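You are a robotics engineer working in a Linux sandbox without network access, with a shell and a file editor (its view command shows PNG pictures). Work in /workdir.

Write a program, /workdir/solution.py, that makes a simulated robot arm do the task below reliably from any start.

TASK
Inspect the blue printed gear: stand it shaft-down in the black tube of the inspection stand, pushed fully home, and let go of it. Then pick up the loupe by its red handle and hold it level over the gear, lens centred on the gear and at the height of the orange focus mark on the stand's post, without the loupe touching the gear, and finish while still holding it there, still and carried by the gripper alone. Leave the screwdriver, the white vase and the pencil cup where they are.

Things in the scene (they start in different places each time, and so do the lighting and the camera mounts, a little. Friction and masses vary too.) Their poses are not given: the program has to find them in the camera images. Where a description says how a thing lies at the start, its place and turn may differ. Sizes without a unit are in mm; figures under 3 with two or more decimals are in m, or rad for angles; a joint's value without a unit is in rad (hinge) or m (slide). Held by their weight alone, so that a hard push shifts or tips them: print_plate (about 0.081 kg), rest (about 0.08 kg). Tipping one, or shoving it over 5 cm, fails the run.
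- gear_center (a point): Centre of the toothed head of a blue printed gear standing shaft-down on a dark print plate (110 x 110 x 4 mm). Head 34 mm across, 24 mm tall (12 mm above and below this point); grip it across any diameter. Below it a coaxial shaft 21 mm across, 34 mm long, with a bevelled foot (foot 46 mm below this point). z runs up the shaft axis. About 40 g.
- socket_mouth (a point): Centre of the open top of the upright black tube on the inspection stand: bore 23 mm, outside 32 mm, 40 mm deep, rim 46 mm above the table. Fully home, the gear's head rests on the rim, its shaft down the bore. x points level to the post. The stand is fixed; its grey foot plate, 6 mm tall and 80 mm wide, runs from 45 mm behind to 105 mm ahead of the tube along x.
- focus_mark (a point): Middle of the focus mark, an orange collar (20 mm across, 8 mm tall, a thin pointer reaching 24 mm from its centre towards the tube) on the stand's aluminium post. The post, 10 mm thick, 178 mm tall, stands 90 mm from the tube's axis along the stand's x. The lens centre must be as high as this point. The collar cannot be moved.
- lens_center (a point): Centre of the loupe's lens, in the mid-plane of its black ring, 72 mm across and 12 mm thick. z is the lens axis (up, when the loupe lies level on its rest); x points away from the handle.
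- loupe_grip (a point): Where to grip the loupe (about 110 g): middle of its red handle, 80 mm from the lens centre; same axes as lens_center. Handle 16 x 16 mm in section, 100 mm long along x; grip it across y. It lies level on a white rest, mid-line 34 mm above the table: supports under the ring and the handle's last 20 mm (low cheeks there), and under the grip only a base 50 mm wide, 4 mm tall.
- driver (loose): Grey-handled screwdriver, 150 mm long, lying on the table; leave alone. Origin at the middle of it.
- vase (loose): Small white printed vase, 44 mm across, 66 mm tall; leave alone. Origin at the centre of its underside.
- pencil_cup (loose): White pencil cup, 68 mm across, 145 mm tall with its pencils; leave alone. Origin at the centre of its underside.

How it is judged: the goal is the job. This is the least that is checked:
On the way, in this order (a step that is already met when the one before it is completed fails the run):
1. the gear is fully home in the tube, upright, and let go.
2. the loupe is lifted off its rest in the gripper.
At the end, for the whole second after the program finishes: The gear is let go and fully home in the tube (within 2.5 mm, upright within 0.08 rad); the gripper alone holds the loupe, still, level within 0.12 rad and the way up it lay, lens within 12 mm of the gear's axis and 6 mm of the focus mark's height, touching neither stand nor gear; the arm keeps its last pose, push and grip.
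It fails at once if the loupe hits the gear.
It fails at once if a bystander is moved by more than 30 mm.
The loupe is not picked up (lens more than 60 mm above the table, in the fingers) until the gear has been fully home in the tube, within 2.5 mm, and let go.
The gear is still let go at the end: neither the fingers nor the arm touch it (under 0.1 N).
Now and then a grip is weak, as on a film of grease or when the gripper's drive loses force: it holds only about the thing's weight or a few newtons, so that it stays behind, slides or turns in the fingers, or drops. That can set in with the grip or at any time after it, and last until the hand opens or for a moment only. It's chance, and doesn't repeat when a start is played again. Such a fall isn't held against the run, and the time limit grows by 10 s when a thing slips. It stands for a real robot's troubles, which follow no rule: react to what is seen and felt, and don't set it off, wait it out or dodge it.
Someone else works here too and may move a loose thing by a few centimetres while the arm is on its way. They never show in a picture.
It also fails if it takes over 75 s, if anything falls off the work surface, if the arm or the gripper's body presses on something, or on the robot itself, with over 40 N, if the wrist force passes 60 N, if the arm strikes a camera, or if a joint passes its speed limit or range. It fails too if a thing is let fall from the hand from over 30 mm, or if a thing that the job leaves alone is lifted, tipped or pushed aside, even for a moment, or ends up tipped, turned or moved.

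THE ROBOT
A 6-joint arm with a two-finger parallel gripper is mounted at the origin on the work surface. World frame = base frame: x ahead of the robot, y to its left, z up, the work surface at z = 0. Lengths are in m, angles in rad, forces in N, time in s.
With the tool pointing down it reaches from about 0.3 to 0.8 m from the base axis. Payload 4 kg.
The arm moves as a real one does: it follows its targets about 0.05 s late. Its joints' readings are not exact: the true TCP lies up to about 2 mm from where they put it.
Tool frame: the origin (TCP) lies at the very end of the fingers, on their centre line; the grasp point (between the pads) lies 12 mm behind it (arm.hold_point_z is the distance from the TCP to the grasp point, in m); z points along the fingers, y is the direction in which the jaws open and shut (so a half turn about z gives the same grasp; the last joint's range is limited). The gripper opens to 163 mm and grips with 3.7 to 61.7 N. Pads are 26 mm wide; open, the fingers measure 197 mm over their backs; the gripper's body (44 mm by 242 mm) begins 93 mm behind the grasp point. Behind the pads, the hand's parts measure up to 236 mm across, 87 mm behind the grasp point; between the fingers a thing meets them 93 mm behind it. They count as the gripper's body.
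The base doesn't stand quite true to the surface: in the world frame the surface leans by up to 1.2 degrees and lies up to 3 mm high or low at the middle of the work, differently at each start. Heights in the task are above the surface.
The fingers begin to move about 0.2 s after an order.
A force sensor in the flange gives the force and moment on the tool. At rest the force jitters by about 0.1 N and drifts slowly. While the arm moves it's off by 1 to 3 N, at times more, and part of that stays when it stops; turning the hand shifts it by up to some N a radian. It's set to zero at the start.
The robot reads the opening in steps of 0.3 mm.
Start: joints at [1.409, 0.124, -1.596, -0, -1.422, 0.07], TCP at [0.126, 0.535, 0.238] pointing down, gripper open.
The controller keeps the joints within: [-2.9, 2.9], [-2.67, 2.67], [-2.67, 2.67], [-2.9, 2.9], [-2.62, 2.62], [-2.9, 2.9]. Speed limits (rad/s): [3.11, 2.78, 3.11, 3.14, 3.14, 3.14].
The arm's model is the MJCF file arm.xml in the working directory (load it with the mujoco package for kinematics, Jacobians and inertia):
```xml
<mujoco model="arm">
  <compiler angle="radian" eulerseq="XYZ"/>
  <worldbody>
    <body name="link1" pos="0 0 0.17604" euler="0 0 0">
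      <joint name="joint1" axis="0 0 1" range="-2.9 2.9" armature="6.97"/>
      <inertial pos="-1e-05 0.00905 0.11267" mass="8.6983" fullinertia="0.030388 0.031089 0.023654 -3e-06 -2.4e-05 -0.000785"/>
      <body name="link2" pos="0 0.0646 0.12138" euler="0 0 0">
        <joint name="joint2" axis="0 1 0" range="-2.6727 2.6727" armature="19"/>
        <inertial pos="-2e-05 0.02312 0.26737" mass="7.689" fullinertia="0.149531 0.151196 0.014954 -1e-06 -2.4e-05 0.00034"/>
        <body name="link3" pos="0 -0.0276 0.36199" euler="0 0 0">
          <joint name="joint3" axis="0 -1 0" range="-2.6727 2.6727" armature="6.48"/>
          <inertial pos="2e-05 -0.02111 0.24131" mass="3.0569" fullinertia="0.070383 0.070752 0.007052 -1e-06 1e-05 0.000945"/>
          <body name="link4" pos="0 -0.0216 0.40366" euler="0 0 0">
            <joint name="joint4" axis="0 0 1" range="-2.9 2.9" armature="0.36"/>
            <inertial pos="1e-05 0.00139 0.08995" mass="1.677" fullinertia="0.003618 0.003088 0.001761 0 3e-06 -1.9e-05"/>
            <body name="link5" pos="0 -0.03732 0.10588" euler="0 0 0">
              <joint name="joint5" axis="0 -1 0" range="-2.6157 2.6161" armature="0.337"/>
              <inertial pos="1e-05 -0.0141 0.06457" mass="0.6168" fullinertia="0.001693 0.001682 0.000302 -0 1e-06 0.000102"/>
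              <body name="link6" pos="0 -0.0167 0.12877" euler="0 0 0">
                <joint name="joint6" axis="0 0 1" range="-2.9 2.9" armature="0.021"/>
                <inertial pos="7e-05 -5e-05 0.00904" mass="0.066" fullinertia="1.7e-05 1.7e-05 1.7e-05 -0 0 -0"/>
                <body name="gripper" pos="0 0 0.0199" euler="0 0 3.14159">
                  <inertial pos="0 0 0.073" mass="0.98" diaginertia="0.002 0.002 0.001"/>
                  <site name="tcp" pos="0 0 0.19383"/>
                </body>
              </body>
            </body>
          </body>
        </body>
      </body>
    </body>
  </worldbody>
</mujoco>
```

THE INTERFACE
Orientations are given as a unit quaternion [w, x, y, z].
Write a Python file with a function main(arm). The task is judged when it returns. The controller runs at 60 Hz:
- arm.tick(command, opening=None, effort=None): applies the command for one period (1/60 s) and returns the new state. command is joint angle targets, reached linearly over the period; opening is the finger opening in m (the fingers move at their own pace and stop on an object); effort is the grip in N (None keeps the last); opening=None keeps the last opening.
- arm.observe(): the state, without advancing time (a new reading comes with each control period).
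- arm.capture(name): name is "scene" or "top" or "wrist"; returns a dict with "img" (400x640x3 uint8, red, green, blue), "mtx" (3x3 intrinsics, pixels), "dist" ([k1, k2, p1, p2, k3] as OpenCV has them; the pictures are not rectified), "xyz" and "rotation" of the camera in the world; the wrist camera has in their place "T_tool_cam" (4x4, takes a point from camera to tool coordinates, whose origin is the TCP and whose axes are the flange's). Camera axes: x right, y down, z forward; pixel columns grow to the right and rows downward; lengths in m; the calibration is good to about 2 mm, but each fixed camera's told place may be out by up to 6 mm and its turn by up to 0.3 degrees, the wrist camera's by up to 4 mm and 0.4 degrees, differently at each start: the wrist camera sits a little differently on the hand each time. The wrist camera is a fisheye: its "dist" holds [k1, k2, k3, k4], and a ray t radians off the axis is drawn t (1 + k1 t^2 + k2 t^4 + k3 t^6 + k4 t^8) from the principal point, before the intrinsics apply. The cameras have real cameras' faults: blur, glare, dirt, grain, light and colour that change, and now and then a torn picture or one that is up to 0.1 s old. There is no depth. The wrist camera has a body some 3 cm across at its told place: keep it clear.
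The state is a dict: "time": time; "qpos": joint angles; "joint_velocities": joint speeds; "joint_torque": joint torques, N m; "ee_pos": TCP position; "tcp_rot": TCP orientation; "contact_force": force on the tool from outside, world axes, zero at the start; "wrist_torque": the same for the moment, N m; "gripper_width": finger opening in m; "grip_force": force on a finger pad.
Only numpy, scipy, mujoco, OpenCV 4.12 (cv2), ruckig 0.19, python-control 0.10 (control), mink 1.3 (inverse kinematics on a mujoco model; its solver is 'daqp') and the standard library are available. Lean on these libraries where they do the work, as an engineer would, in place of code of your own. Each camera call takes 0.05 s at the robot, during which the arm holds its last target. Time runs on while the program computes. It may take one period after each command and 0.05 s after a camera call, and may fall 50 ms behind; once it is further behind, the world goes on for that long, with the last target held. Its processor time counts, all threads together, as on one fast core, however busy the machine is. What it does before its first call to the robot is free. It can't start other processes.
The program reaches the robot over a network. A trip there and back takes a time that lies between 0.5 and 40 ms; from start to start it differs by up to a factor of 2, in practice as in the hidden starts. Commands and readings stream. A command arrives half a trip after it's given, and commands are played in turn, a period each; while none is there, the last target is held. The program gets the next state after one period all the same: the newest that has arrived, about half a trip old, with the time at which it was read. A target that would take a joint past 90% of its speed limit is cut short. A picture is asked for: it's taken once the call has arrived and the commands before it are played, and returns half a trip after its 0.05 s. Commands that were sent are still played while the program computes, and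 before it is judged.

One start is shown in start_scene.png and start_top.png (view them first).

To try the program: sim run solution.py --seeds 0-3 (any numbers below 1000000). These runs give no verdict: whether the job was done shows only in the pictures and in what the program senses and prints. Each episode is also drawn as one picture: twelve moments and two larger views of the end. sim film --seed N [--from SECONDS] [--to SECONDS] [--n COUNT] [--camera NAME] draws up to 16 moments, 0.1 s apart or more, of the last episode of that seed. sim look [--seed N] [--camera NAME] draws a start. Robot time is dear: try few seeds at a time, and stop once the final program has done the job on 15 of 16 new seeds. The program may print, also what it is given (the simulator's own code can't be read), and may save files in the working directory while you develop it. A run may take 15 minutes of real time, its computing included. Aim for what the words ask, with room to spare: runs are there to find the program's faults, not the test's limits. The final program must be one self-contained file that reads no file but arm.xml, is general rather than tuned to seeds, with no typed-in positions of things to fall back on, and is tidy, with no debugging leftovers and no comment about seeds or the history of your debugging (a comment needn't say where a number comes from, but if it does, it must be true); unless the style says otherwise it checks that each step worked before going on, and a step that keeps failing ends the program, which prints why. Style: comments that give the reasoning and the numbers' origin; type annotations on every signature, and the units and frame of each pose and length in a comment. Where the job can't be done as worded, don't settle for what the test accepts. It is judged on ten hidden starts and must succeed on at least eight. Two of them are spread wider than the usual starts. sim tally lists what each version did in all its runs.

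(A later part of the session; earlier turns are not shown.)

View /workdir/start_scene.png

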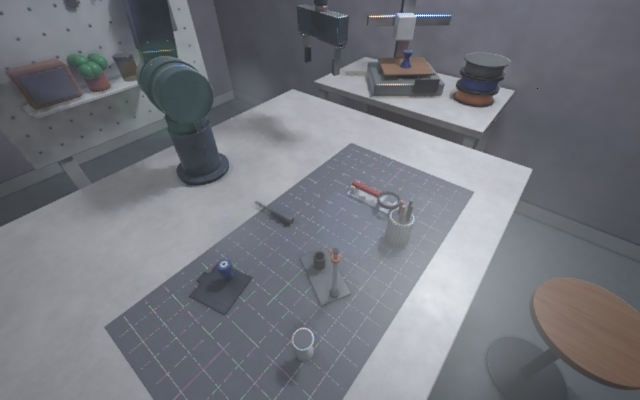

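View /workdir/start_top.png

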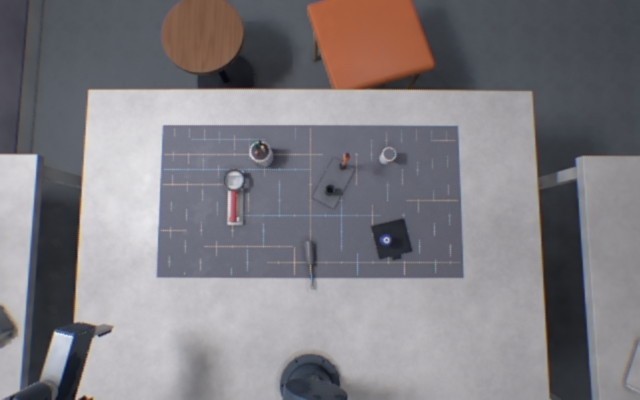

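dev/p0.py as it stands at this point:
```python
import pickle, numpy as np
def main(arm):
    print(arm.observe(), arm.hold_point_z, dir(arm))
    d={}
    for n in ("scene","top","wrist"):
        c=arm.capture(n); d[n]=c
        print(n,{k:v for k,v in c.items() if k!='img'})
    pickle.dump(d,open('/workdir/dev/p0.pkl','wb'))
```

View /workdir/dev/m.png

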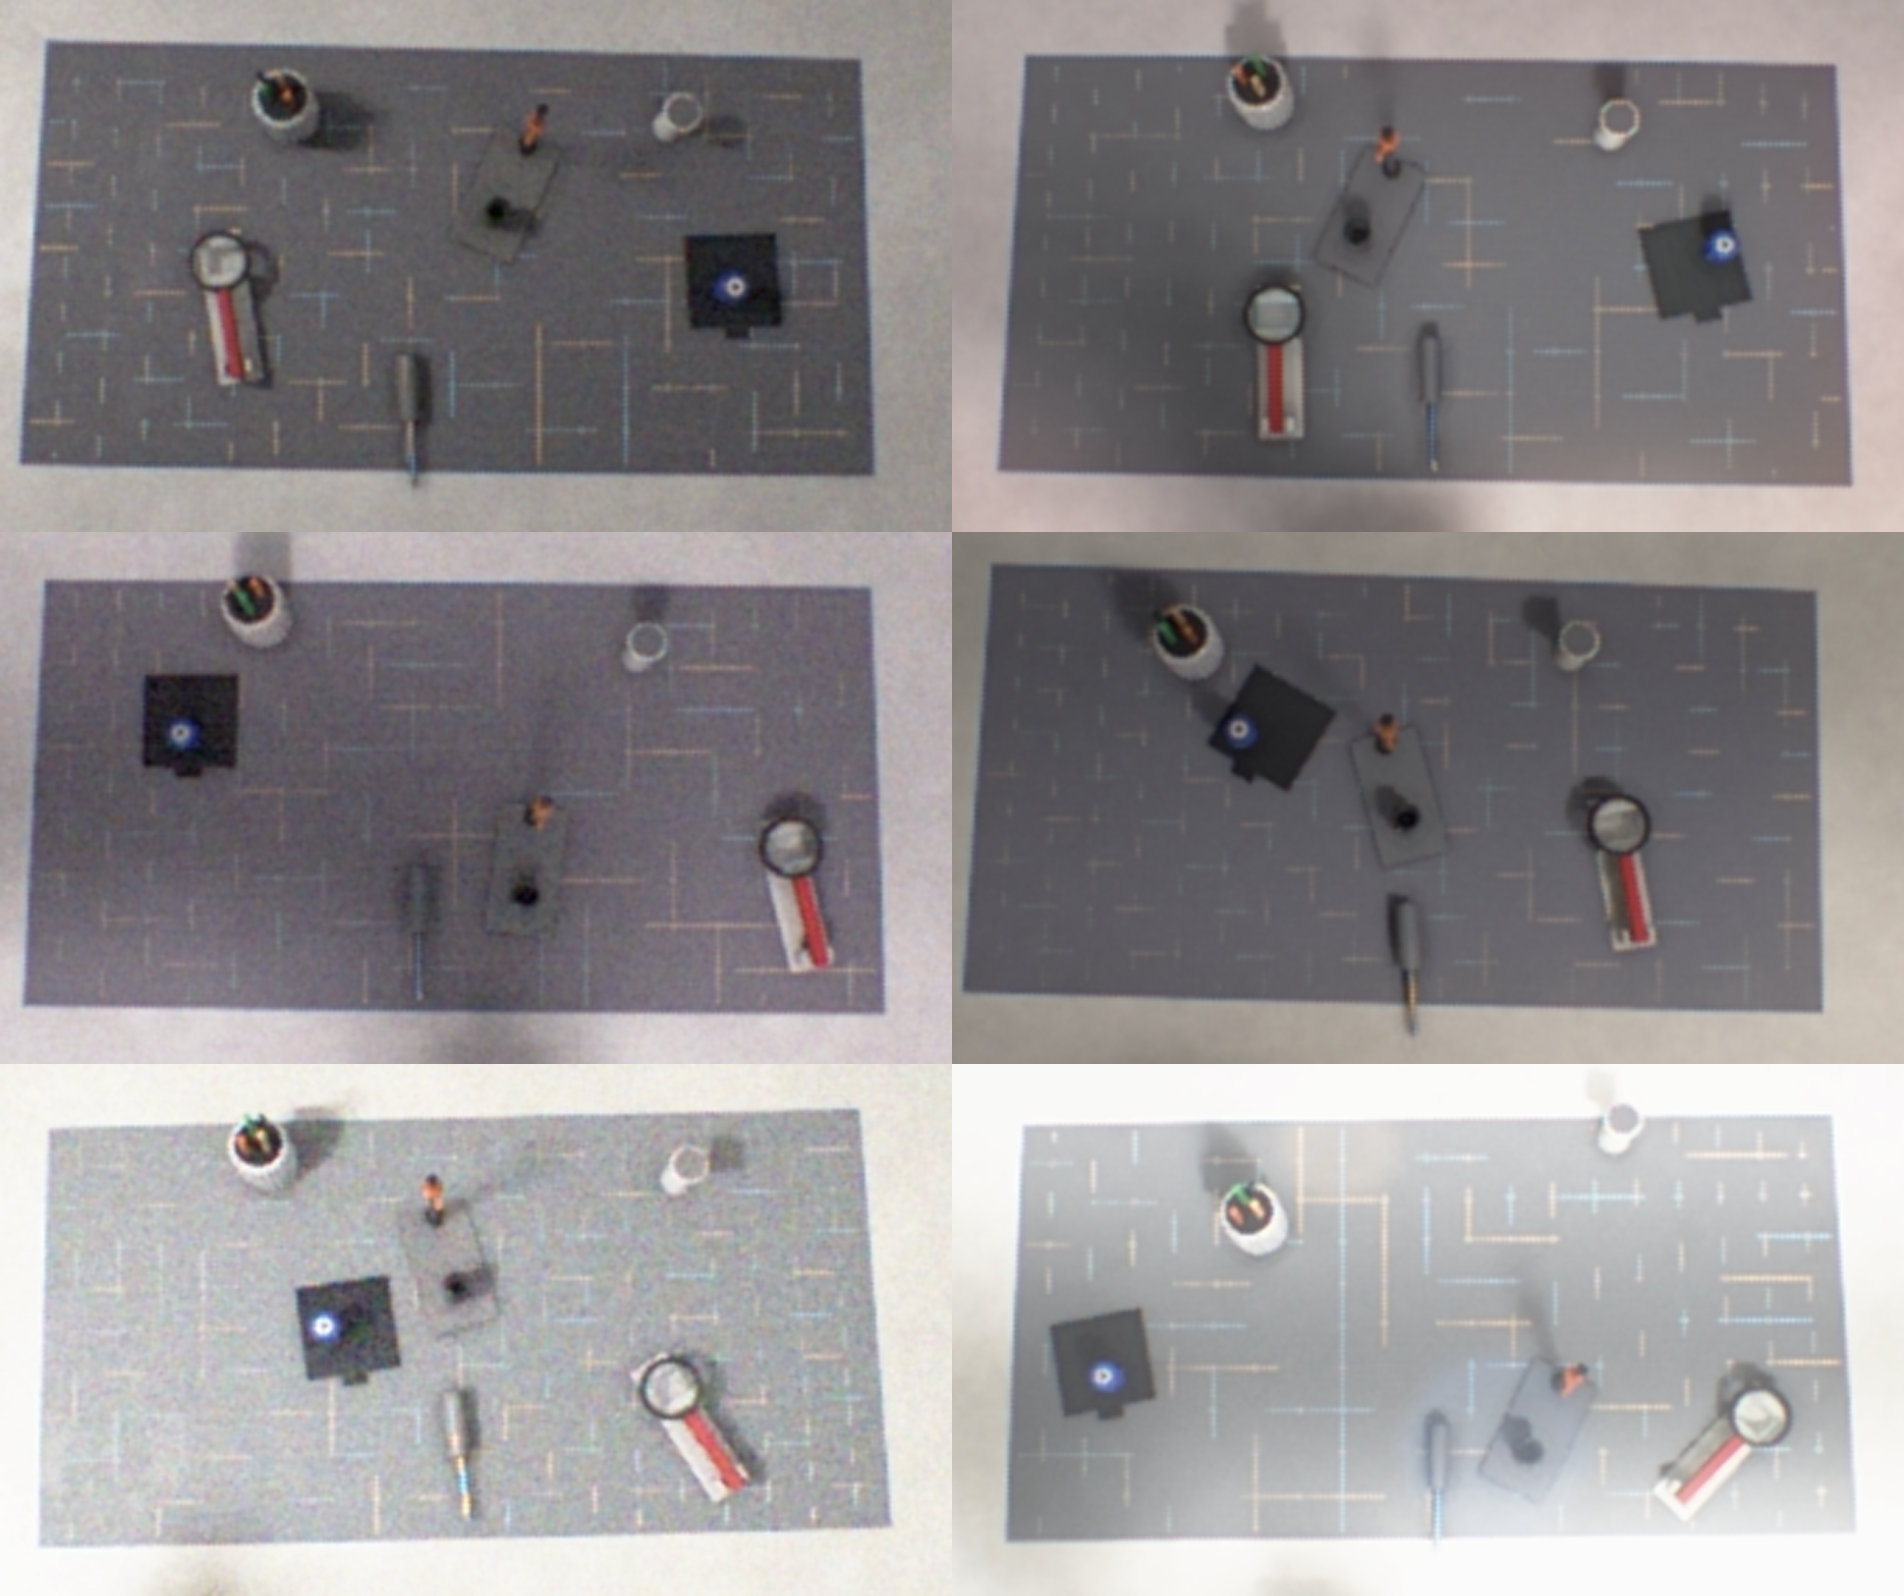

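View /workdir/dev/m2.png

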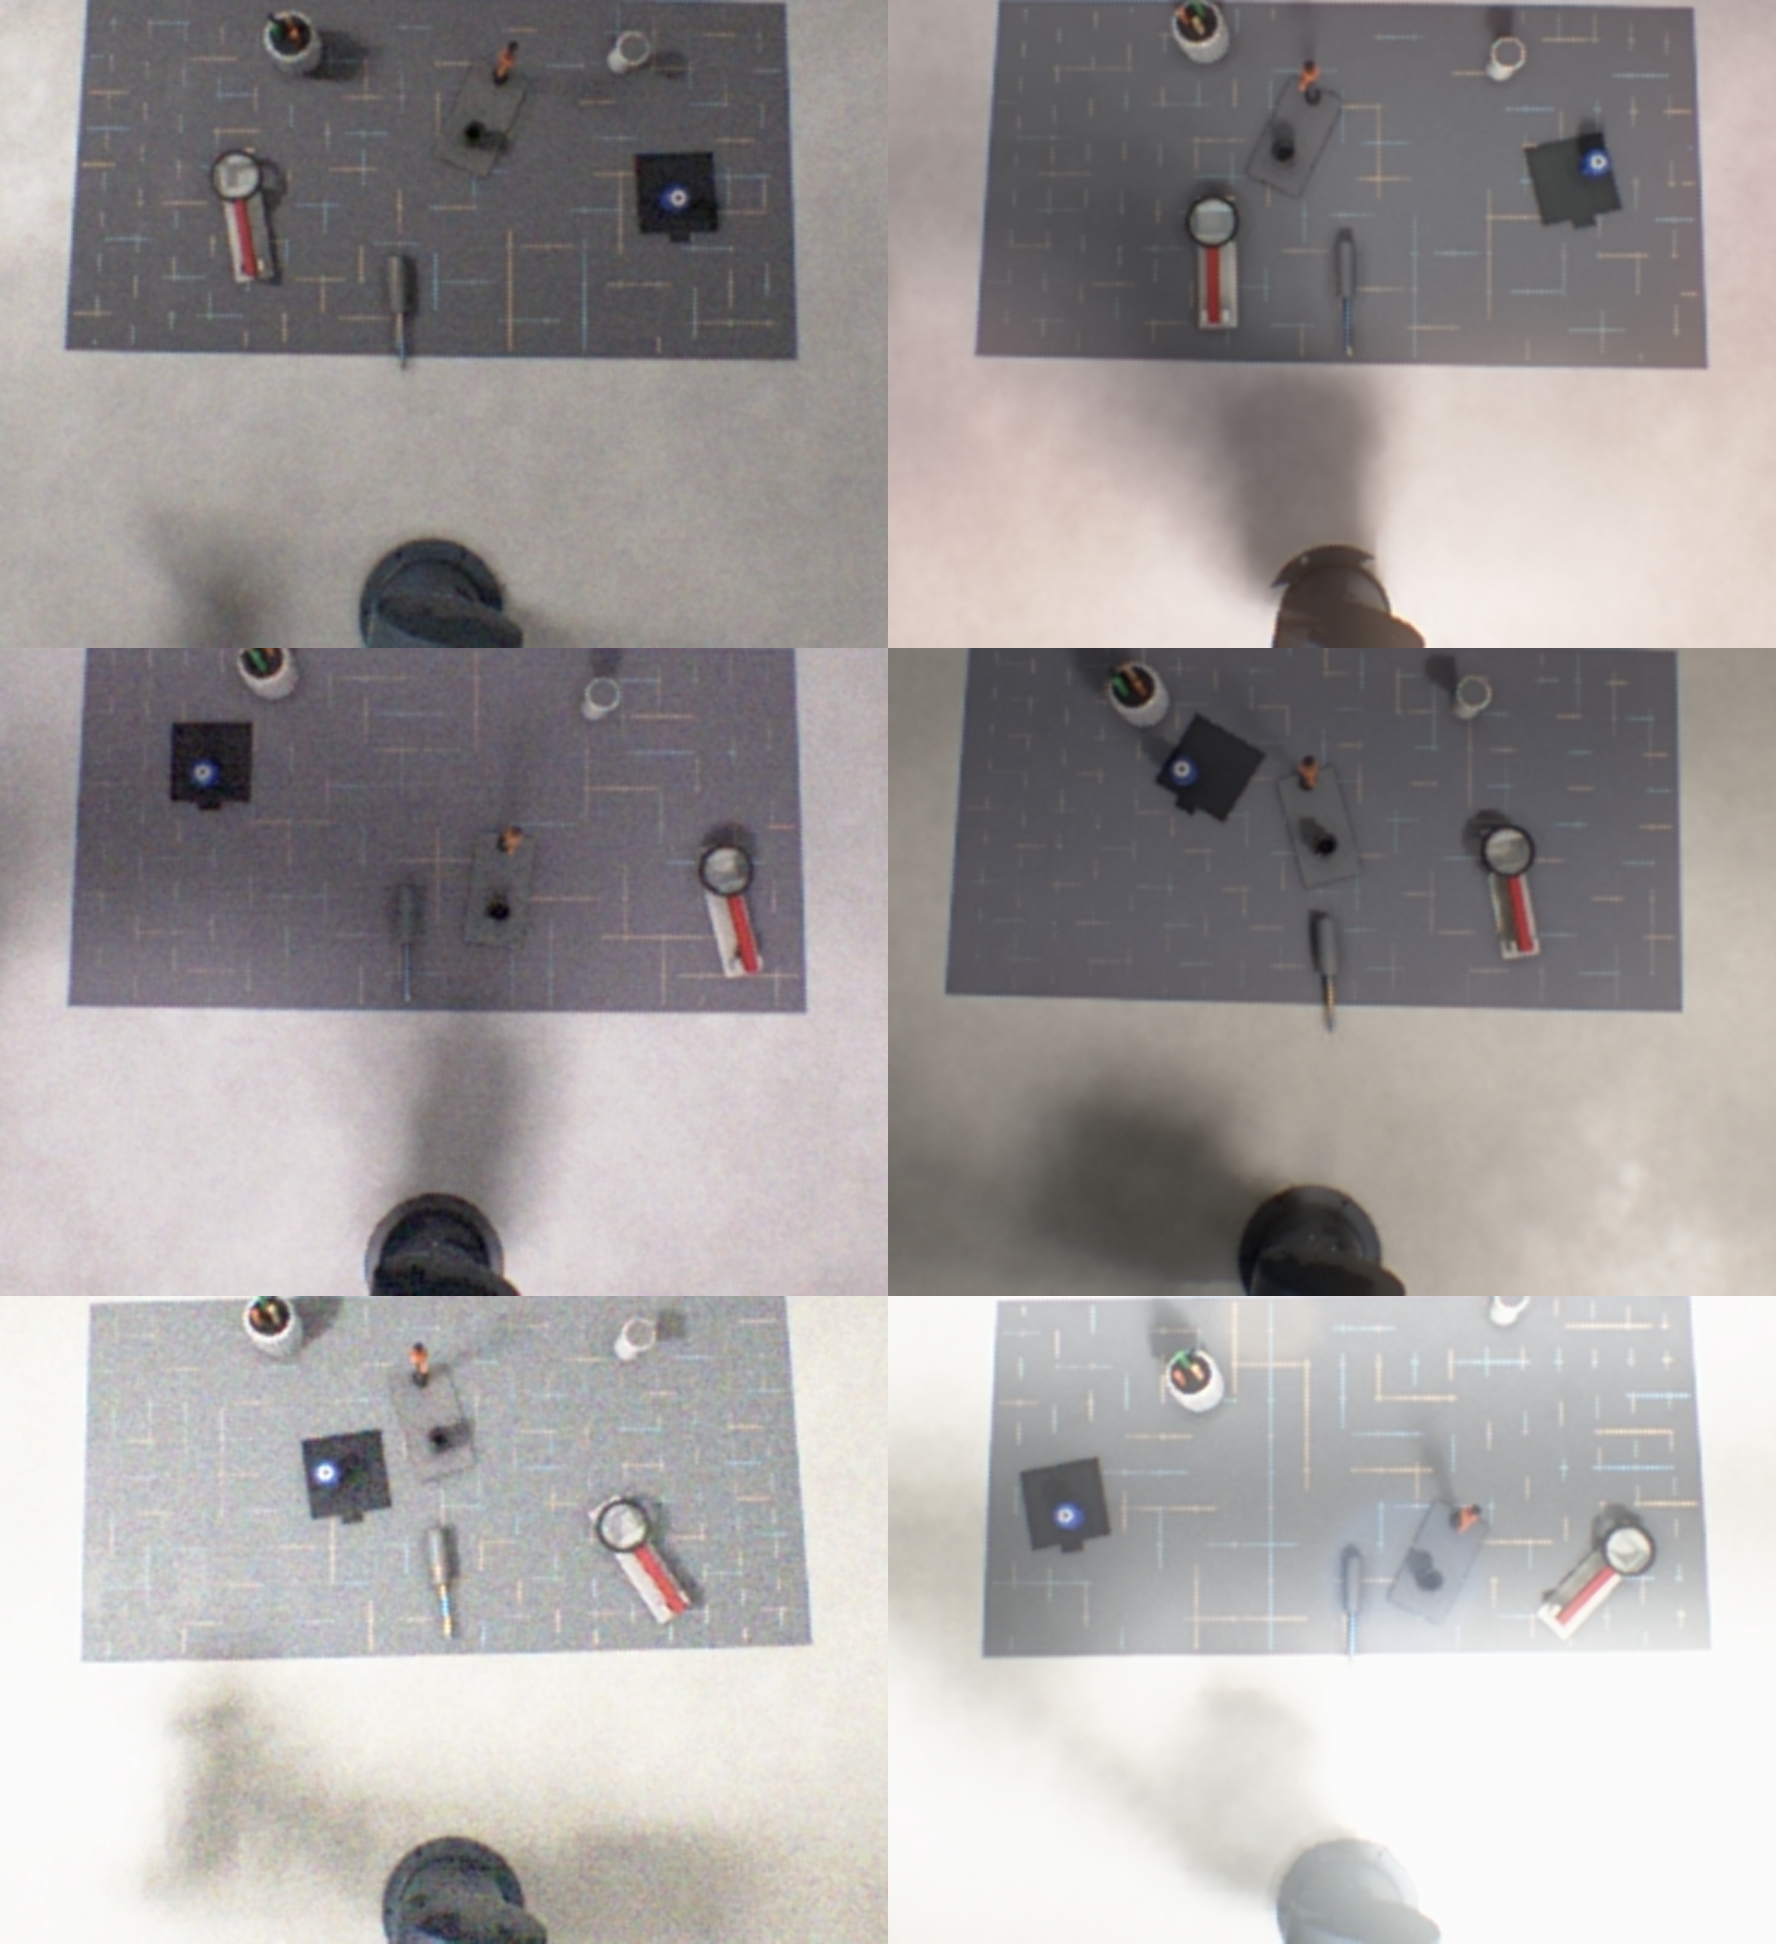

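```bash
cd /workdir; ls pics; cat > dev/p0.py <<'E'
import pickle, numpy as np, os, glob
def main(arm):
    d={n:[arm.capture(n) for _ in range(3)] for n in ("scene","top")}
    k=len(glob.glob('/workdir/dev/fix/*'))
    import hashlib
    h=hashlib.md5(d['top'][0]['xyz'].tobytes()).hexdigest()[:6]
    pickle.dump(d,open(f'/workdir/dev/fix/{h}.pkl','wb')); print(h)
E
mkdir -p dev/fix; sim run dev/p0.py --seeds 0-23 > dev/o.txt; python - <<'E'
import re,os
t=open('dev/o.txt').read()
for s,h in re.findall(r'seed (\d+):.*?printed:\s+(\w+)',t,re.S): os.rename(f'dev/fix/{h}.pkl',f'dev/fix/s{int(s):03d}.pkl')
import pickle,cv2,numpy as np
ims=[cv2.resize(pickle.load(open(f'dev/fix/s{s:03d}.pkl','rb'))['scene'][0]['img'][130:400,130:500,::-1],None,fx=1.7,fy=1.7,interpolation=cv2.INTER_CUBIC) for s in range(12)]
cv2.imwrite('dev/m2.png',np.vstack([np.hstack(ims[i:i+3]) for i in range(0,12,3)]))
E
tail -5 dev/o.txt; ls dev/fix
```

View /workdir/dev/m2.png

```text
look_1.png
look_10.png
look_11.png
look_12.png
look_13.png
look_14.png
look_15.png
look_16.png
look_17.png
look_18.png
look_2.png
look_3.png
look_4.png
look_5.png
look_6.png
look_7.png
look_8.png
look_9.png
seed 23: ran (1.84 s)
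  peaks (forces smoothed over 0.04 s; joint_speed as a share of its limit): {'wrist_N': 0.03, 'joint_speed': 0.0}
  printed:
    c9efd1
24 run
s000.pkl
s001.pkl
s002.pkl
s003.pkl
s004.pkl
s005.pkl
s006.pkl
s007.pkl
s008.pkl
s009.pkl
s010.pkl
s011.pkl
s012.pkl
s013.pkl
s014.pkl
s015.pkl
s016.pkl
s017.pkl
s018.pkl
s019.pkl
s020.pkl
s021.pkl
s022.pkl
s023.pkl
```

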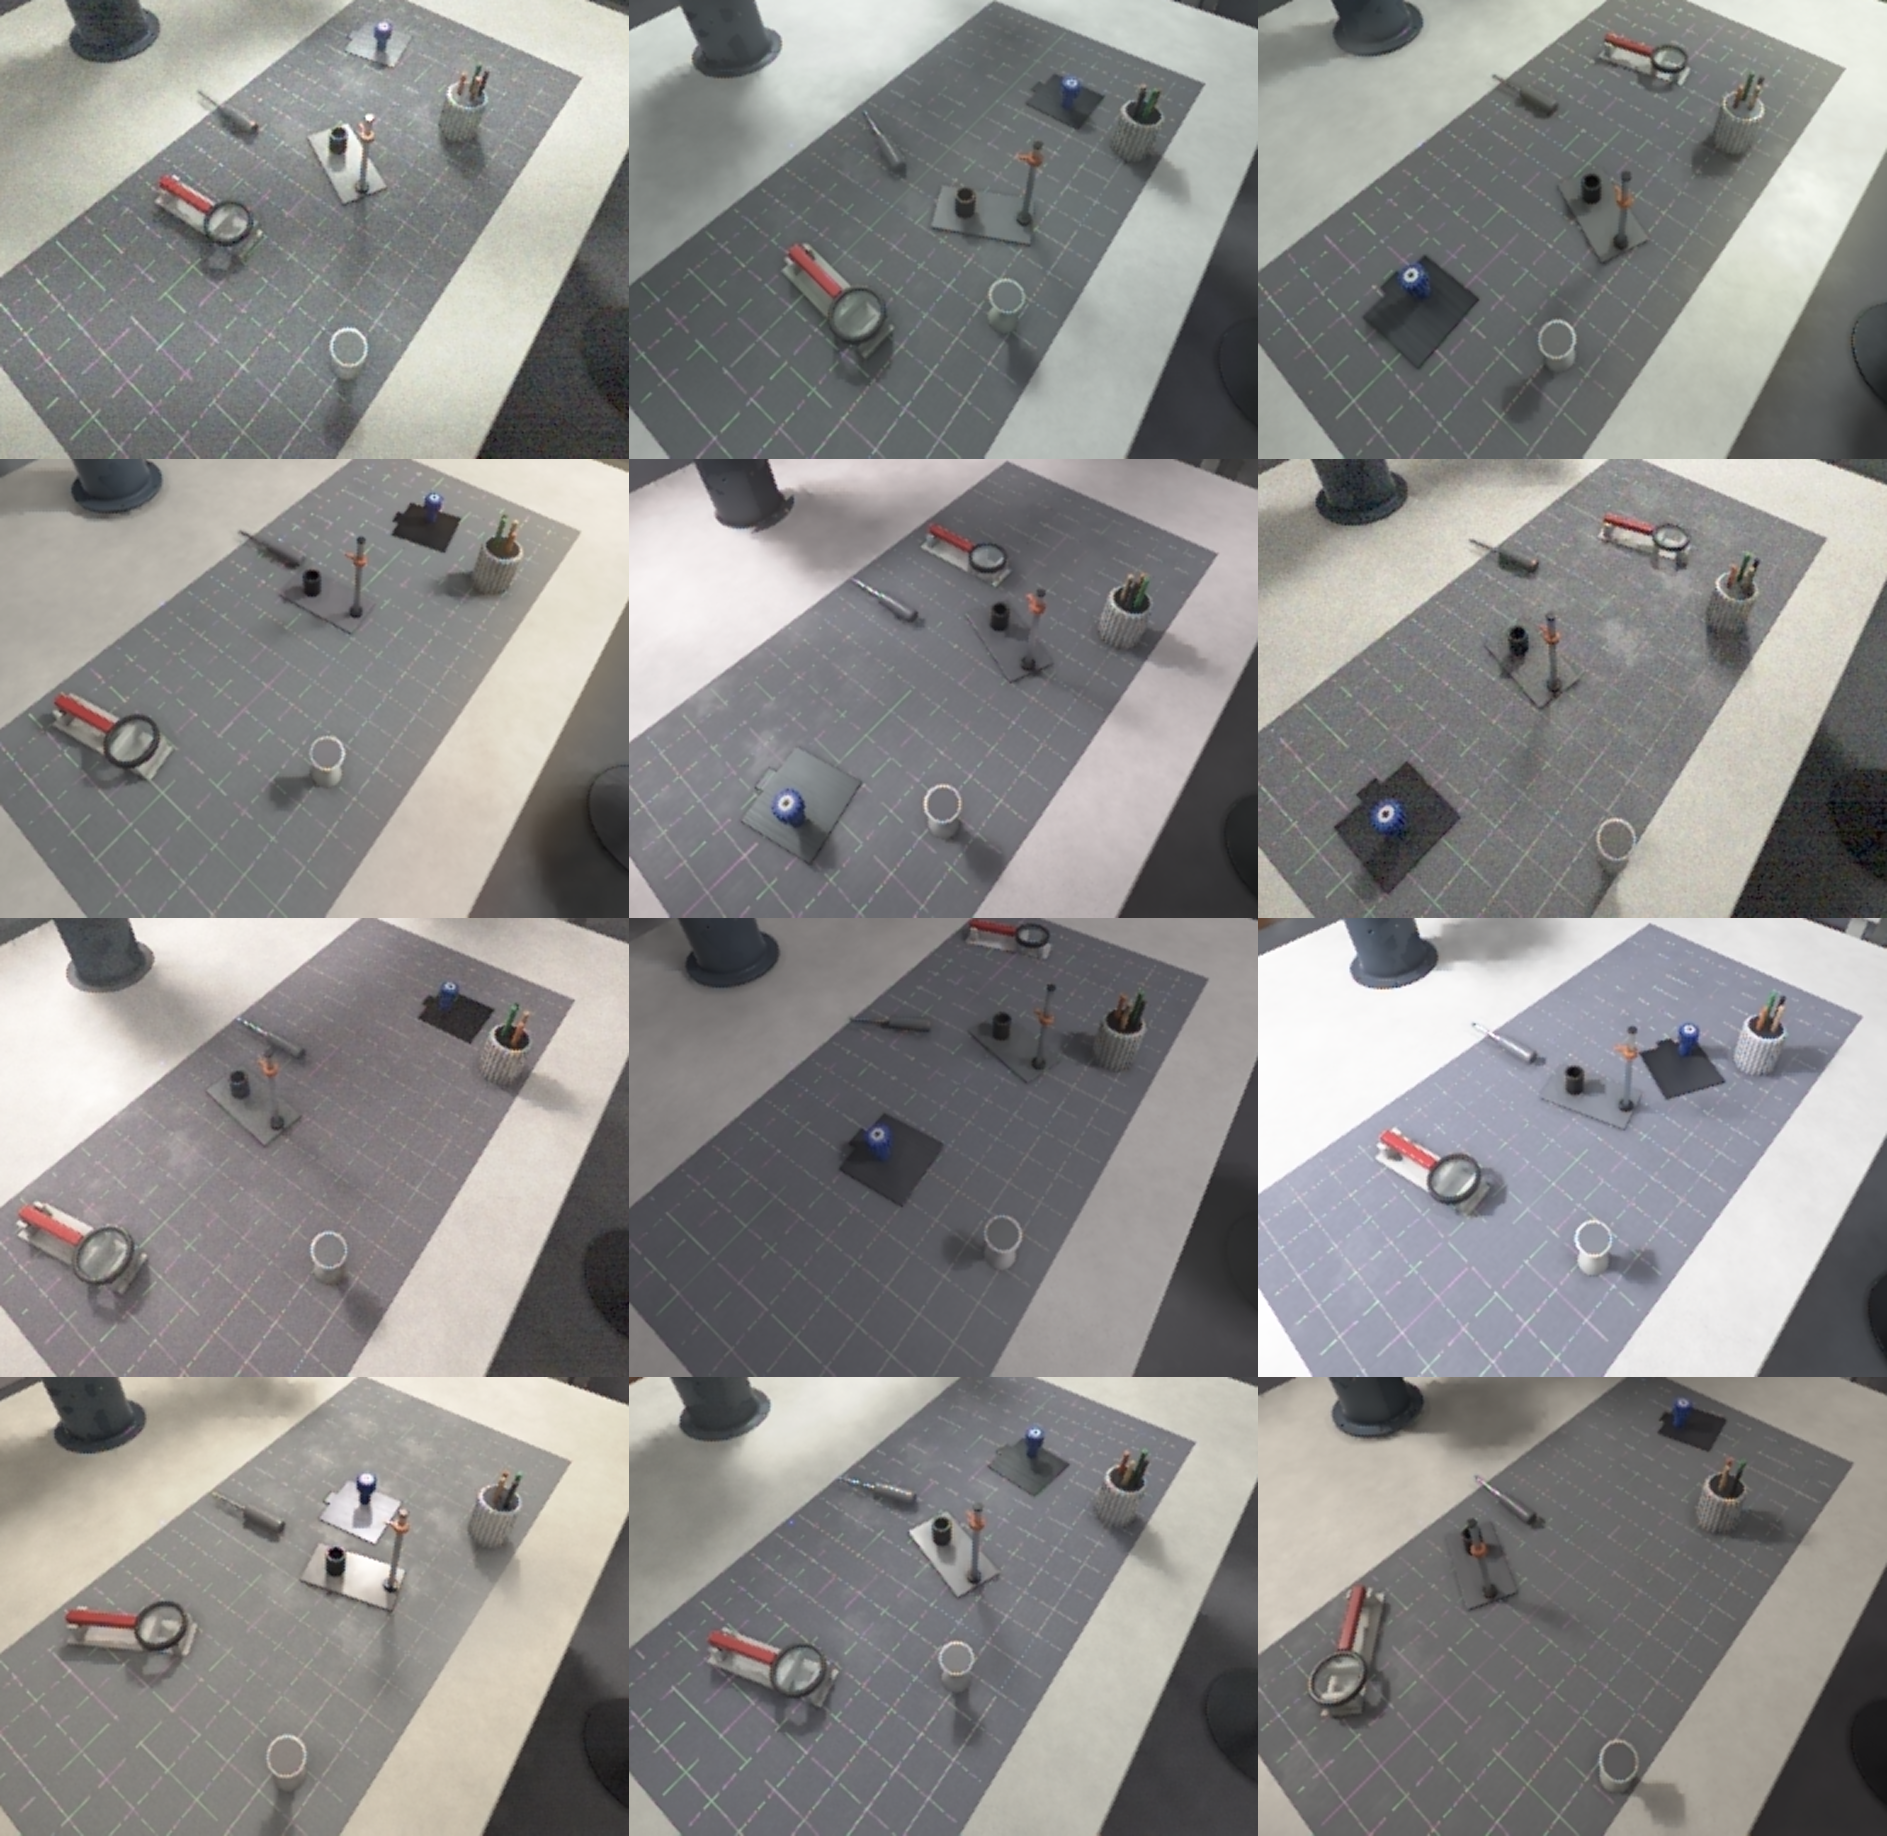

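```bash
cd /workdir; cat > dev/base.py <<'E'
from __future__ import annotations
from dataclasses import dataclass
from typing import Any, Callable, Sequence
import cv2, mink, mujoco, numpy as np
from ruckig import InputParameter, Ruckig, Synchronization, Trajectory
from scipy.optimize import least_squares
from scipy.spatial.transform import Rotation
cv2.setNumThreads(1)
Array=np.ndarray
DT=1/60
def rot_of(q): return Rotation.from_quat(q,scalar_first=True).as_matrix()
def pose(R,p):
    T=np.eye(4);T[:3,:3]=R;T[:3,3]=p;return T
def down(yaw):
    c,s=np.cos(yaw),np.sin(yaw); return np.array([[c,s,0],[s,-c,0],[0,0,-1.]])
def heading(a): return np.array([np.cos(a),np.sin(a),0.])
class View:
    def __init__(s,img,K,dist,T,tool=None):
        s.img=img.astype(np.float32);s.K=K;s.dist=dist;s.T=T;s.tool=tool
    def project(s,P,T=None):
        T=s.T if T is None else T
        c=(P-T[:3,3])@T[:3,:3]; x,y,z=c[...,0],c[...,1],c[...,2]; k=s.dist
        if s.tool is not None:
            r=np.hypot(x,y)+1e-12;t=np.arctan2(r,z);t2=t*t
            g=t*(1+t2*(k[0]+t2*(k[1]+t2*(k[2]+t2*k[3]))))/r;u,v=x*g,y*g
        else:
            x,y=x/z,y/z;r2=x*x+y*y;g=1+r2*(k[0]+r2*(k[1]+r2*k[4]))
            u=x*g+2*k[2]*x*y+k[3]*(r2+2*x*x);v=y*g+k[2]*(r2+2*y*y)+2*k[3]*x*y
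        return np.stack([s.K[0,0]*u+s.K[0,2],s.K[1,1]*v+s.K[1,2]],-1)
    def sample(s,f,P,T=None):
        uv=s.project(P,T).astype(np.float32)
        return cv2.remap(f,uv,None,cv2.INTER_LINEAR,borderMode=cv2.BORDER_REPLICATE)
def fixed_view(shots):
    c=shots[0]
    return View(np.median([k['img'] for k in shots],0),c['mtx'],c['dist'],pose(rot_of(c['rotation']),c['xyz']))
def grid(x0,x1,y0,y1,res,z):
    X,Y=np.meshgrid(np.arange(x0,x1,res),np.arange(y0,y1,res),indexing='ij')
    return np.stack([X,Y,np.full_like(X,z)],-1)
class Robot:
    def __init__(s,arm):
        s.arm=arm
        m=mujoco.MjModel.from_xml_path('arm.xml'); s.cfg=mink.Configuration(m)
        s.task=mink.FrameTask('tcp','site',1.0,0.3)
        s.st=arm.observe(); s.q=np.array(s.st['qpos']); s.cfg.update(s.q)
        s.T=s.cfg.get_transform_frame_to_world('tcp','site').as_matrix(); s.log=[]
    def tick(s,opening=None,effort=None):
        s.st=s.arm.tick(s.q,opening,effort); s.log.append((s.T.copy(),s.st))
    def goto(s,T):
        s.task.set_target(mink.SE3.from_matrix(T))
        for _ in range(2):
            s.cfg.integrate_inplace(mink.solve_ik(s.cfg,[s.task],1.0,'daqp',1e-9,limits=[]),1.0)
        s.q=s.cfg.q.copy(); s.T=T; s.tick()
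    def wait(s,t):
        for _ in range(round(t/DT)): s.tick()
    def move(s,p,R=None,v=0.5,a=1.5,stop=None):
        R0,p0=s.T[:3,:3].copy(),s.T[:3,3].copy(); R=R0 if R is None else R
        w=Rotation.from_matrix(R@R0.T).as_rotvec(); d=np.asarray(p)-p0
        L=max(np.linalg.norm(d),1e-6); A=max(np.linalg.norm(w),1e-6)
        i=InputParameter(1); i.current_position=[0];i.target_position=[1]
        acc=min(a/L,6/A); i.max_velocity=[min(v/L,1.8/A)];i.max_acceleration=[acc];i.max_jerk=[acc*10]
        tr=Trajectory(1); Ruckig(1).calculate(i,tr)
        for t in np.arange(DT,tr.duration+DT,DT):
            u=tr.at_time(min(t,tr.duration))[0][0]
            s.goto(pose(Rotation.from_rotvec(w*u).as_matrix()@R0,p0+d*u))
            if stop and stop(): return False
        return True
    def shot(s,tag):
        s.wait(0.25); c=s.arm.capture('wrist'); s.tick()
        c['tool']=pose(rot_of(s.st['tcp_rot']),s.st['ee_pos']); c['cmd']=s.T.copy(); c['tag']=tag; c['t']=s.st['time'];return c
E
cat > dev/coarse.py <<'E'
from base import *
def colours(img):
    """white-balanced opponent channels"""
    f=cv2.GaussianBlur(img,(0,0),0.7)+4
    L=np.log(f); rg=L[...,0]-L[...,1]; bg=L[...,2]-L[...,1]
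    small=lambda a: np.median(a[100:340:4,160:480:4])
    f=f*np.exp(-np.array([small(rg),0,small(bg)],np.float32))
    r,g,b=cv2.split(f); s=(r+g+b)/3+20
    return dict(blue=(b-np.maximum(r,g))/s, red=(r-g-np.abs(g-b))/s, orange=(r-b+np.minimum(r-g,3*(g-b)))/2/s, lum=np.log(s))
def blur(a,s): return cv2.GaussianBlur(a,(0,0),s)
RES=0.003
def coarse(top,scene):
    G=lambda z: grid(0.22,0.84,-0.52,0.52,RES,z)
    ft,fs=colours(top.img),colours(scene.img)
    out={}
    g=G(0.05)
    sc=np.maximum(blur(top.sample(ft['blue'],g),3),0)*np.maximum(blur(scene.sample(fs['blue'],g),3),0)
    sc=blur(top.sample(np.maximum(ft['blue'],0),g),3)*blur(scene.sample(np.maximum(fs['blue'],0),g),3)
    i=np.unravel_index(sc.argmax(),sc.shape); out['gear']=g[i]; out['gs']=sc[i]**.5
    g=G(0.040)
    red=np.maximum(top.sample(ft['red'],g),0); r2=blur(np.maximum(scene.sample(fs['red'],g),0),1.5)
    sc=blur(np.sqrt(red*r2),7); i=np.unravel_index(sc.argmax(),sc.shape)
    near=np.linalg.norm(g-g[i],axis=-1)<0.075; w=blur(red,.7)*near; m=w>0.5*w.max()
    P=g[m]; c=P.mean(0); ax=np.linalg.svd(P-c,full_matrices=False)[2][0]
    a=np.linspace(0,2*np.pi,40)[None]; ring=np.stack([np.cos(a),np.sin(a),0*a],-1)
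    def rs(c): return (top.sample(ft['lum'],c+0.02*ring)-top.sample(ft['lum'],c+0.033*ring)).mean()
    s=[max(rs(c+sg*d*ax) for d in np.arange(.07,.1,.003)) for sg in (1,-1)]
    if s[1]>s[0]: ax=-ax
    out['grip']=c; out['lyaw']=np.arctan2(ax[1],ax[0]); out['ls']=np.round(s,2)
    # stand
    def dark(v,f,z):
        l=v.sample(f['lum'],G(z)); return np.maximum(blur(l,9)-blur(l,2.5),0)
    tube=np.sqrt(dark(top,ft,.04)*dark(scene,fs,.035))
    ot,os_=blur(np.maximum(ft['orange'],0),1.0),blur(np.maximum(fs['orange'],0),1.2)
    hs=np.arange(.07,.178,.006)
    vol=np.array([np.sqrt(top.sample(ot,G(h))*scene.sample(os_,G(h))) for h in hs])
    col=vol.max(0); hi=vol.argmax(0)
    cands=[]; g=G(0)
    for k in range(4):
        i=np.unravel_index(col.argmax(),col.shape); d=np.linalg.norm(g-g[i],axis=-1)
        t=tube*(np.abs(d-0.088)<0.012); j=np.unravel_index(t.argmax(),t.shape)
        cands.append((col[i],t[j],g[i]+[0,0,hs[hi[i]]],g[j])); col=col*(d>0.03)
    out['cands']=cands
    return out
if __name__=='__main__':
    import pickle,time
    np.set_printoptions(precision=3,suppress=True)
    for s in range(24):
        d=pickle.load(open(f'fix/s{s:03d}.pkl','rb')); t=time.time()
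        o=coarse(fixed_view(d['top']),fixed_view(d['scene'])); c=o.pop('cands')
        print(s,round(time.time()-t,2),o['gear'],round(o['gs'],2),o['grip'],round(o['lyaw'],2),o['ls'])
        print('    ',*[f'{a:.2f} {b:.2f} {p} {q[:2]} |' for a,b,p,q in c[:3]])
E
cd dev; python coarse.py
```

```text
0 0.28 [0.469 0.305 0.05 ] 0.13 [ 0.452 -0.185  0.04 ] 0.09 [ 0.52 -0.01]
     0.25 0.14 [0.682 0.209 0.13 ] [0.748 0.155] | 0.24 0.28 [0.637 0.005 0.148] [0.562 0.038] | 0.22 0.21 [ 0.451 -0.193  0.07 ] [ 0.526 -0.217] |
1 0.19 [0.637 0.254 0.05 ] 0.26 [ 0.527 -0.246  0.04 ] -0.09 [0.43 0.04]
     0.43 0.39 [0.7   0.005 0.13 ] [ 0.619 -0.034] | 0.15 0.10 [ 0.526 -0.25   0.07 ] [ 0.613 -0.295] | 0.13 0.16 [ 0.556 -0.256  0.07 ] [ 0.64  -0.292] |
2 0.19 [ 0.547 -0.304  0.05 ] 0.28 [0.481 0.25  0.04 ] 0.2 [0.51 0.02]
     0.42 0.57 [ 0.703 -0.085  0.118] [ 0.622 -0.046] | 0.25 0.12 [0.727 0.179 0.124] [0.733 0.101] | 0.20 0.19 [0.451 0.23  0.07 ] [0.547 0.233] |
3 0.25 [0.574 0.314 0.05 ] 0.26 [ 0.423 -0.354  0.04 ] 0.2 [0.43 0.04]
     0.38 0.58 [0.598 0.038 0.136] [0.508 0.035] | 0.22 0.16 [0.751 0.242 0.112] [0.7   0.185] | 0.22 0.20 [ 0.439 -0.352  0.07 ] [ 0.532 -0.358] |
4 0.19 [ 0.592 -0.325  0.05 ] 0.21 [0.425 0.17  0.04 ] 0.04 [0.56 0.  ]
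     0.43 0.44 [0.679 0.047 0.142] [0.598 0.083] | 0.21 0.20 [0.409 0.158 0.07 ] [0.505 0.14 ] | 0.21 0.09 [0.76  0.203 0.124] [0.799 0.137] |
5 0.21 [ 0.592 -0.37   0.05 ] 0.26 [0.511 0.241 0.04 ] 0.26 [0.44 0.07]
     0.40 0.60 [ 0.604 -0.106  0.118] [ 0.517 -0.085] | 0.32 0.21 [0.745 0.164 0.124] [0.796 0.107] | 0.10 0.22 [ 0.634 -0.133  0.172] [ 0.538 -0.106] |
6 0.19 [0.634 0.293 0.05 ] 0.26 [ 0.429 -0.397  0.04 ] 0.22 [ 0.44 -0.02]
     0.36 0.19 [0.787 0.218 0.112] [0.694 0.254] | 0.35 0.40 [ 0.547 -0.088  0.142] [ 0.457 -0.076] | 0.29 0.17 [ 0.445 -0.391  0.07 ] [ 0.541 -0.403] |
7 0.18 [ 0.562 -0.166  0.05 ] 0.26 [0.413 0.355 0.04 ] 0.29 [0.43 0.04]
     0.39 0.47 [0.658 0.101 0.124] [0.571 0.125] | 0.26 0.19 [0.385 0.329 0.07 ] [0.445 0.383] | 0.25 0.13 [0.415 0.338 0.07 ] [0.502 0.35 ] |
8 0.19 [0.634 0.167 0.05 ] 0.24 [ 0.449 -0.265  0.04 ] 0.18 [0.52 0.02]
     0.38 0.25 [0.724 0.233 0.094] [0.658 0.167] | 0.36 0.60 [0.619 0.017 0.124] [ 0.535 -0.007] | 0.26 0.17 [ 0.454 -0.268  0.07 ] [ 0.517 -0.22 ] |
9 0.19 [0.571 0.143 0.05 ] 0.27 [ 0.425 -0.277  0.04 ] 0.54 [ 0.43 -0.01]
     0.36 0.56 [0.7   0.029 0.148] [ 0.616 -0.001] | 0.20 0.20 [ 0.409 -0.292  0.07 ] [ 0.499 -0.271] | 0.19 0.20 [0.763 0.227 0.13 ] [0.796 0.158] |
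10 0.18 [0.592 0.254 0.05 ] 0.23 [ 0.477 -0.31   0.04 ] 0.3 [0.49 0.01]
     0.39 0.49 [ 0.652 -0.025  0.142] [0.568 0.008] | 0.35 0.20 [0.763 0.236 0.1  ] [0.802 0.17 ] | 0.26 0.15 [0.769 0.206 0.124] [0.784 0.287] |
11 0.19 [0.508 0.347 0.05 ] 0.28 [ 0.4   -0.316  0.04 ] -0.79 [0.36 0.01]
     0.33 0.27 [ 0.493 -0.151  0.1  ] [ 0.415 -0.115] | 0.21 0.08 [0.676 0.206 0.118] [0.766 0.221] | 0.18 0.15 [ 0.415 -0.313  0.07 ] [ 0.496 -0.37 ] |
12 0.19 [0.445 0.275 0.05 ] 0.28 [ 0.477 -0.211  0.04 ] 0.18 [0.56 0.01]
     0.36 0.45 [0.628 0.038 0.13 ] [0.547 0.062] | 0.28 0.13 [0.802 0.224 0.1  ] [0.763 0.29 ] | 0.18 0.25 [0.646 0.008 0.172] [0.559 0.056] |
13 0.19 [ 0.49  -0.154  0.05 ] 0.2 [0.407 0.236 0.04 ] 0.57 [0.33 0.05]
     0.35 0.41 [0.622 0.023 0.136] [0.535 0.044] | 0.16 0.10 [0.736 0.197 0.142] [0.757 0.122] | 0.16 0.22 [0.388 0.206 0.07 ] [0.472 0.239] |
14 0.23 [0.409 0.212 0.05 ] 0.31 [ 0.511 -0.315  0.04 ] -0.0 [0.4  0.04]
     0.45 0.55 [0.709 0.068 0.148] [0.625 0.038] | 0.38 0.15 [0.793 0.212 0.1  ] [0.793 0.293] | 0.26 0.10 [ 0.55  -0.316  0.07 ] [ 0.625 -0.331] |
15 0.21 [ 0.505 -0.166  0.05 ] 0.21 [0.551 0.28  0.04 ] -0.06 [0.44 0.04]
     0.46 0.43 [ 0.685 -0.043  0.13 ] [ 0.601 -0.001] | 0.38 0.16 [0.736 0.221 0.094] [0.64  0.236] | 0.16 0.23 [0.739 0.191 0.136] [0.721 0.266] |
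16 0.19 [ 0.454 -0.253  0.05 ] 0.21 [0.513 0.088 0.04 ] 0.51 [0.57 0.09]
     0.33 0.34 [ 0.625 -0.121  0.142] [ 0.535 -0.109] | 0.20 0.09 [0.736 0.236 0.118] [0.793 0.185] | 0.13 0.11 [0.601 0.041 0.124] [0.622 0.116] |
17 0.18 [0.454 0.347 0.05 ] 0.24 [ 0.492 -0.261  0.04 ] 0.47 [0.48 0.02]
     0.37 0.52 [ 0.625 -0.121  0.112] [ 0.538 -0.109] | 0.31 0.21 [0.766 0.182 0.112] [0.793 0.11 ] | 0.16 0.14 [ 0.55  -0.307  0.16 ] [ 0.475 -0.292] |
18 0.24 [0.43  0.245 0.05 ] 0.24 [ 0.4   -0.379  0.04 ] -0.25 [0.53 0.08]
     0.40 0.38 [0.679 0.038 0.136] [0.601 0.074] | 0.33 0.10 [0.739 0.203 0.118] [0.706 0.272] | 0.27 0.19 [ 0.421 -0.376  0.07 ] [ 0.517 -0.403] |
19 0.2 [ 0.532 -0.292  0.05 ] 0.21 [0.353 0.331 0.04 ] 0.14 [0.49 0.05]
     0.38 0.45 [0.52  0.008 0.148] [0.448 0.047] | 0.32 0.16 [0.739 0.185 0.118] [0.724 0.26 ] | 0.19 0.21 [0.334 0.314 0.07 ] [0.427 0.308] |
20 0.21 [ 0.538 -0.163  0.05 ] 0.23 [0.347 0.39  0.04 ] -0.23 [0.46 0.05]
     0.41 0.51 [0.613 0.029 0.118] [0.523 0.026] | 0.34 0.11 [0.715 0.239 0.094] [0.778 0.284] | 0.21 0.11 [0.706 0.269 0.07 ] [0.781 0.284] |
21 0.21 [ 0.616 -0.19   0.05 ] 0.15 [0.508 0.244 0.04 ] 0.53 [0.43 0.03]
     0.33 0.34 [0.643 0.059 0.13 ] [0.559 0.092] | 0.13 0.06 [0.772 0.158 0.124] [0.808 0.065] | 0.11 0.14 [0.505 0.227 0.07 ] [0.538 0.296] |
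22 0.17 [0.562 0.311 0.05 ] 0.27 [ 0.529 -0.257  0.04 ] 0.23 [0.51 0.03]
     0.39 0.51 [ 0.664 -0.019  0.148] [ 0.574 -0.031] | 0.27 0.21 [ 0.511 -0.259  0.07 ] [ 0.586 -0.277] | 0.25 0.16 [ 0.562 -0.25   0.07 ] [ 0.637 -0.265] |
23 0.18 [0.439 0.323 0.05 ] 0.41 [ 0.389 -0.276  0.04 ] 0.14 [0.45 0.14]
     0.38 0.53 [ 0.628 -0.112  0.124] [ 0.544 -0.079] | 0.30 0.10 [0.751 0.206 0.13 ] [0.802 0.149] | 0.22 0.21 [ 0.388 -0.274  0.07 ] [ 0.451 -0.229] |
```

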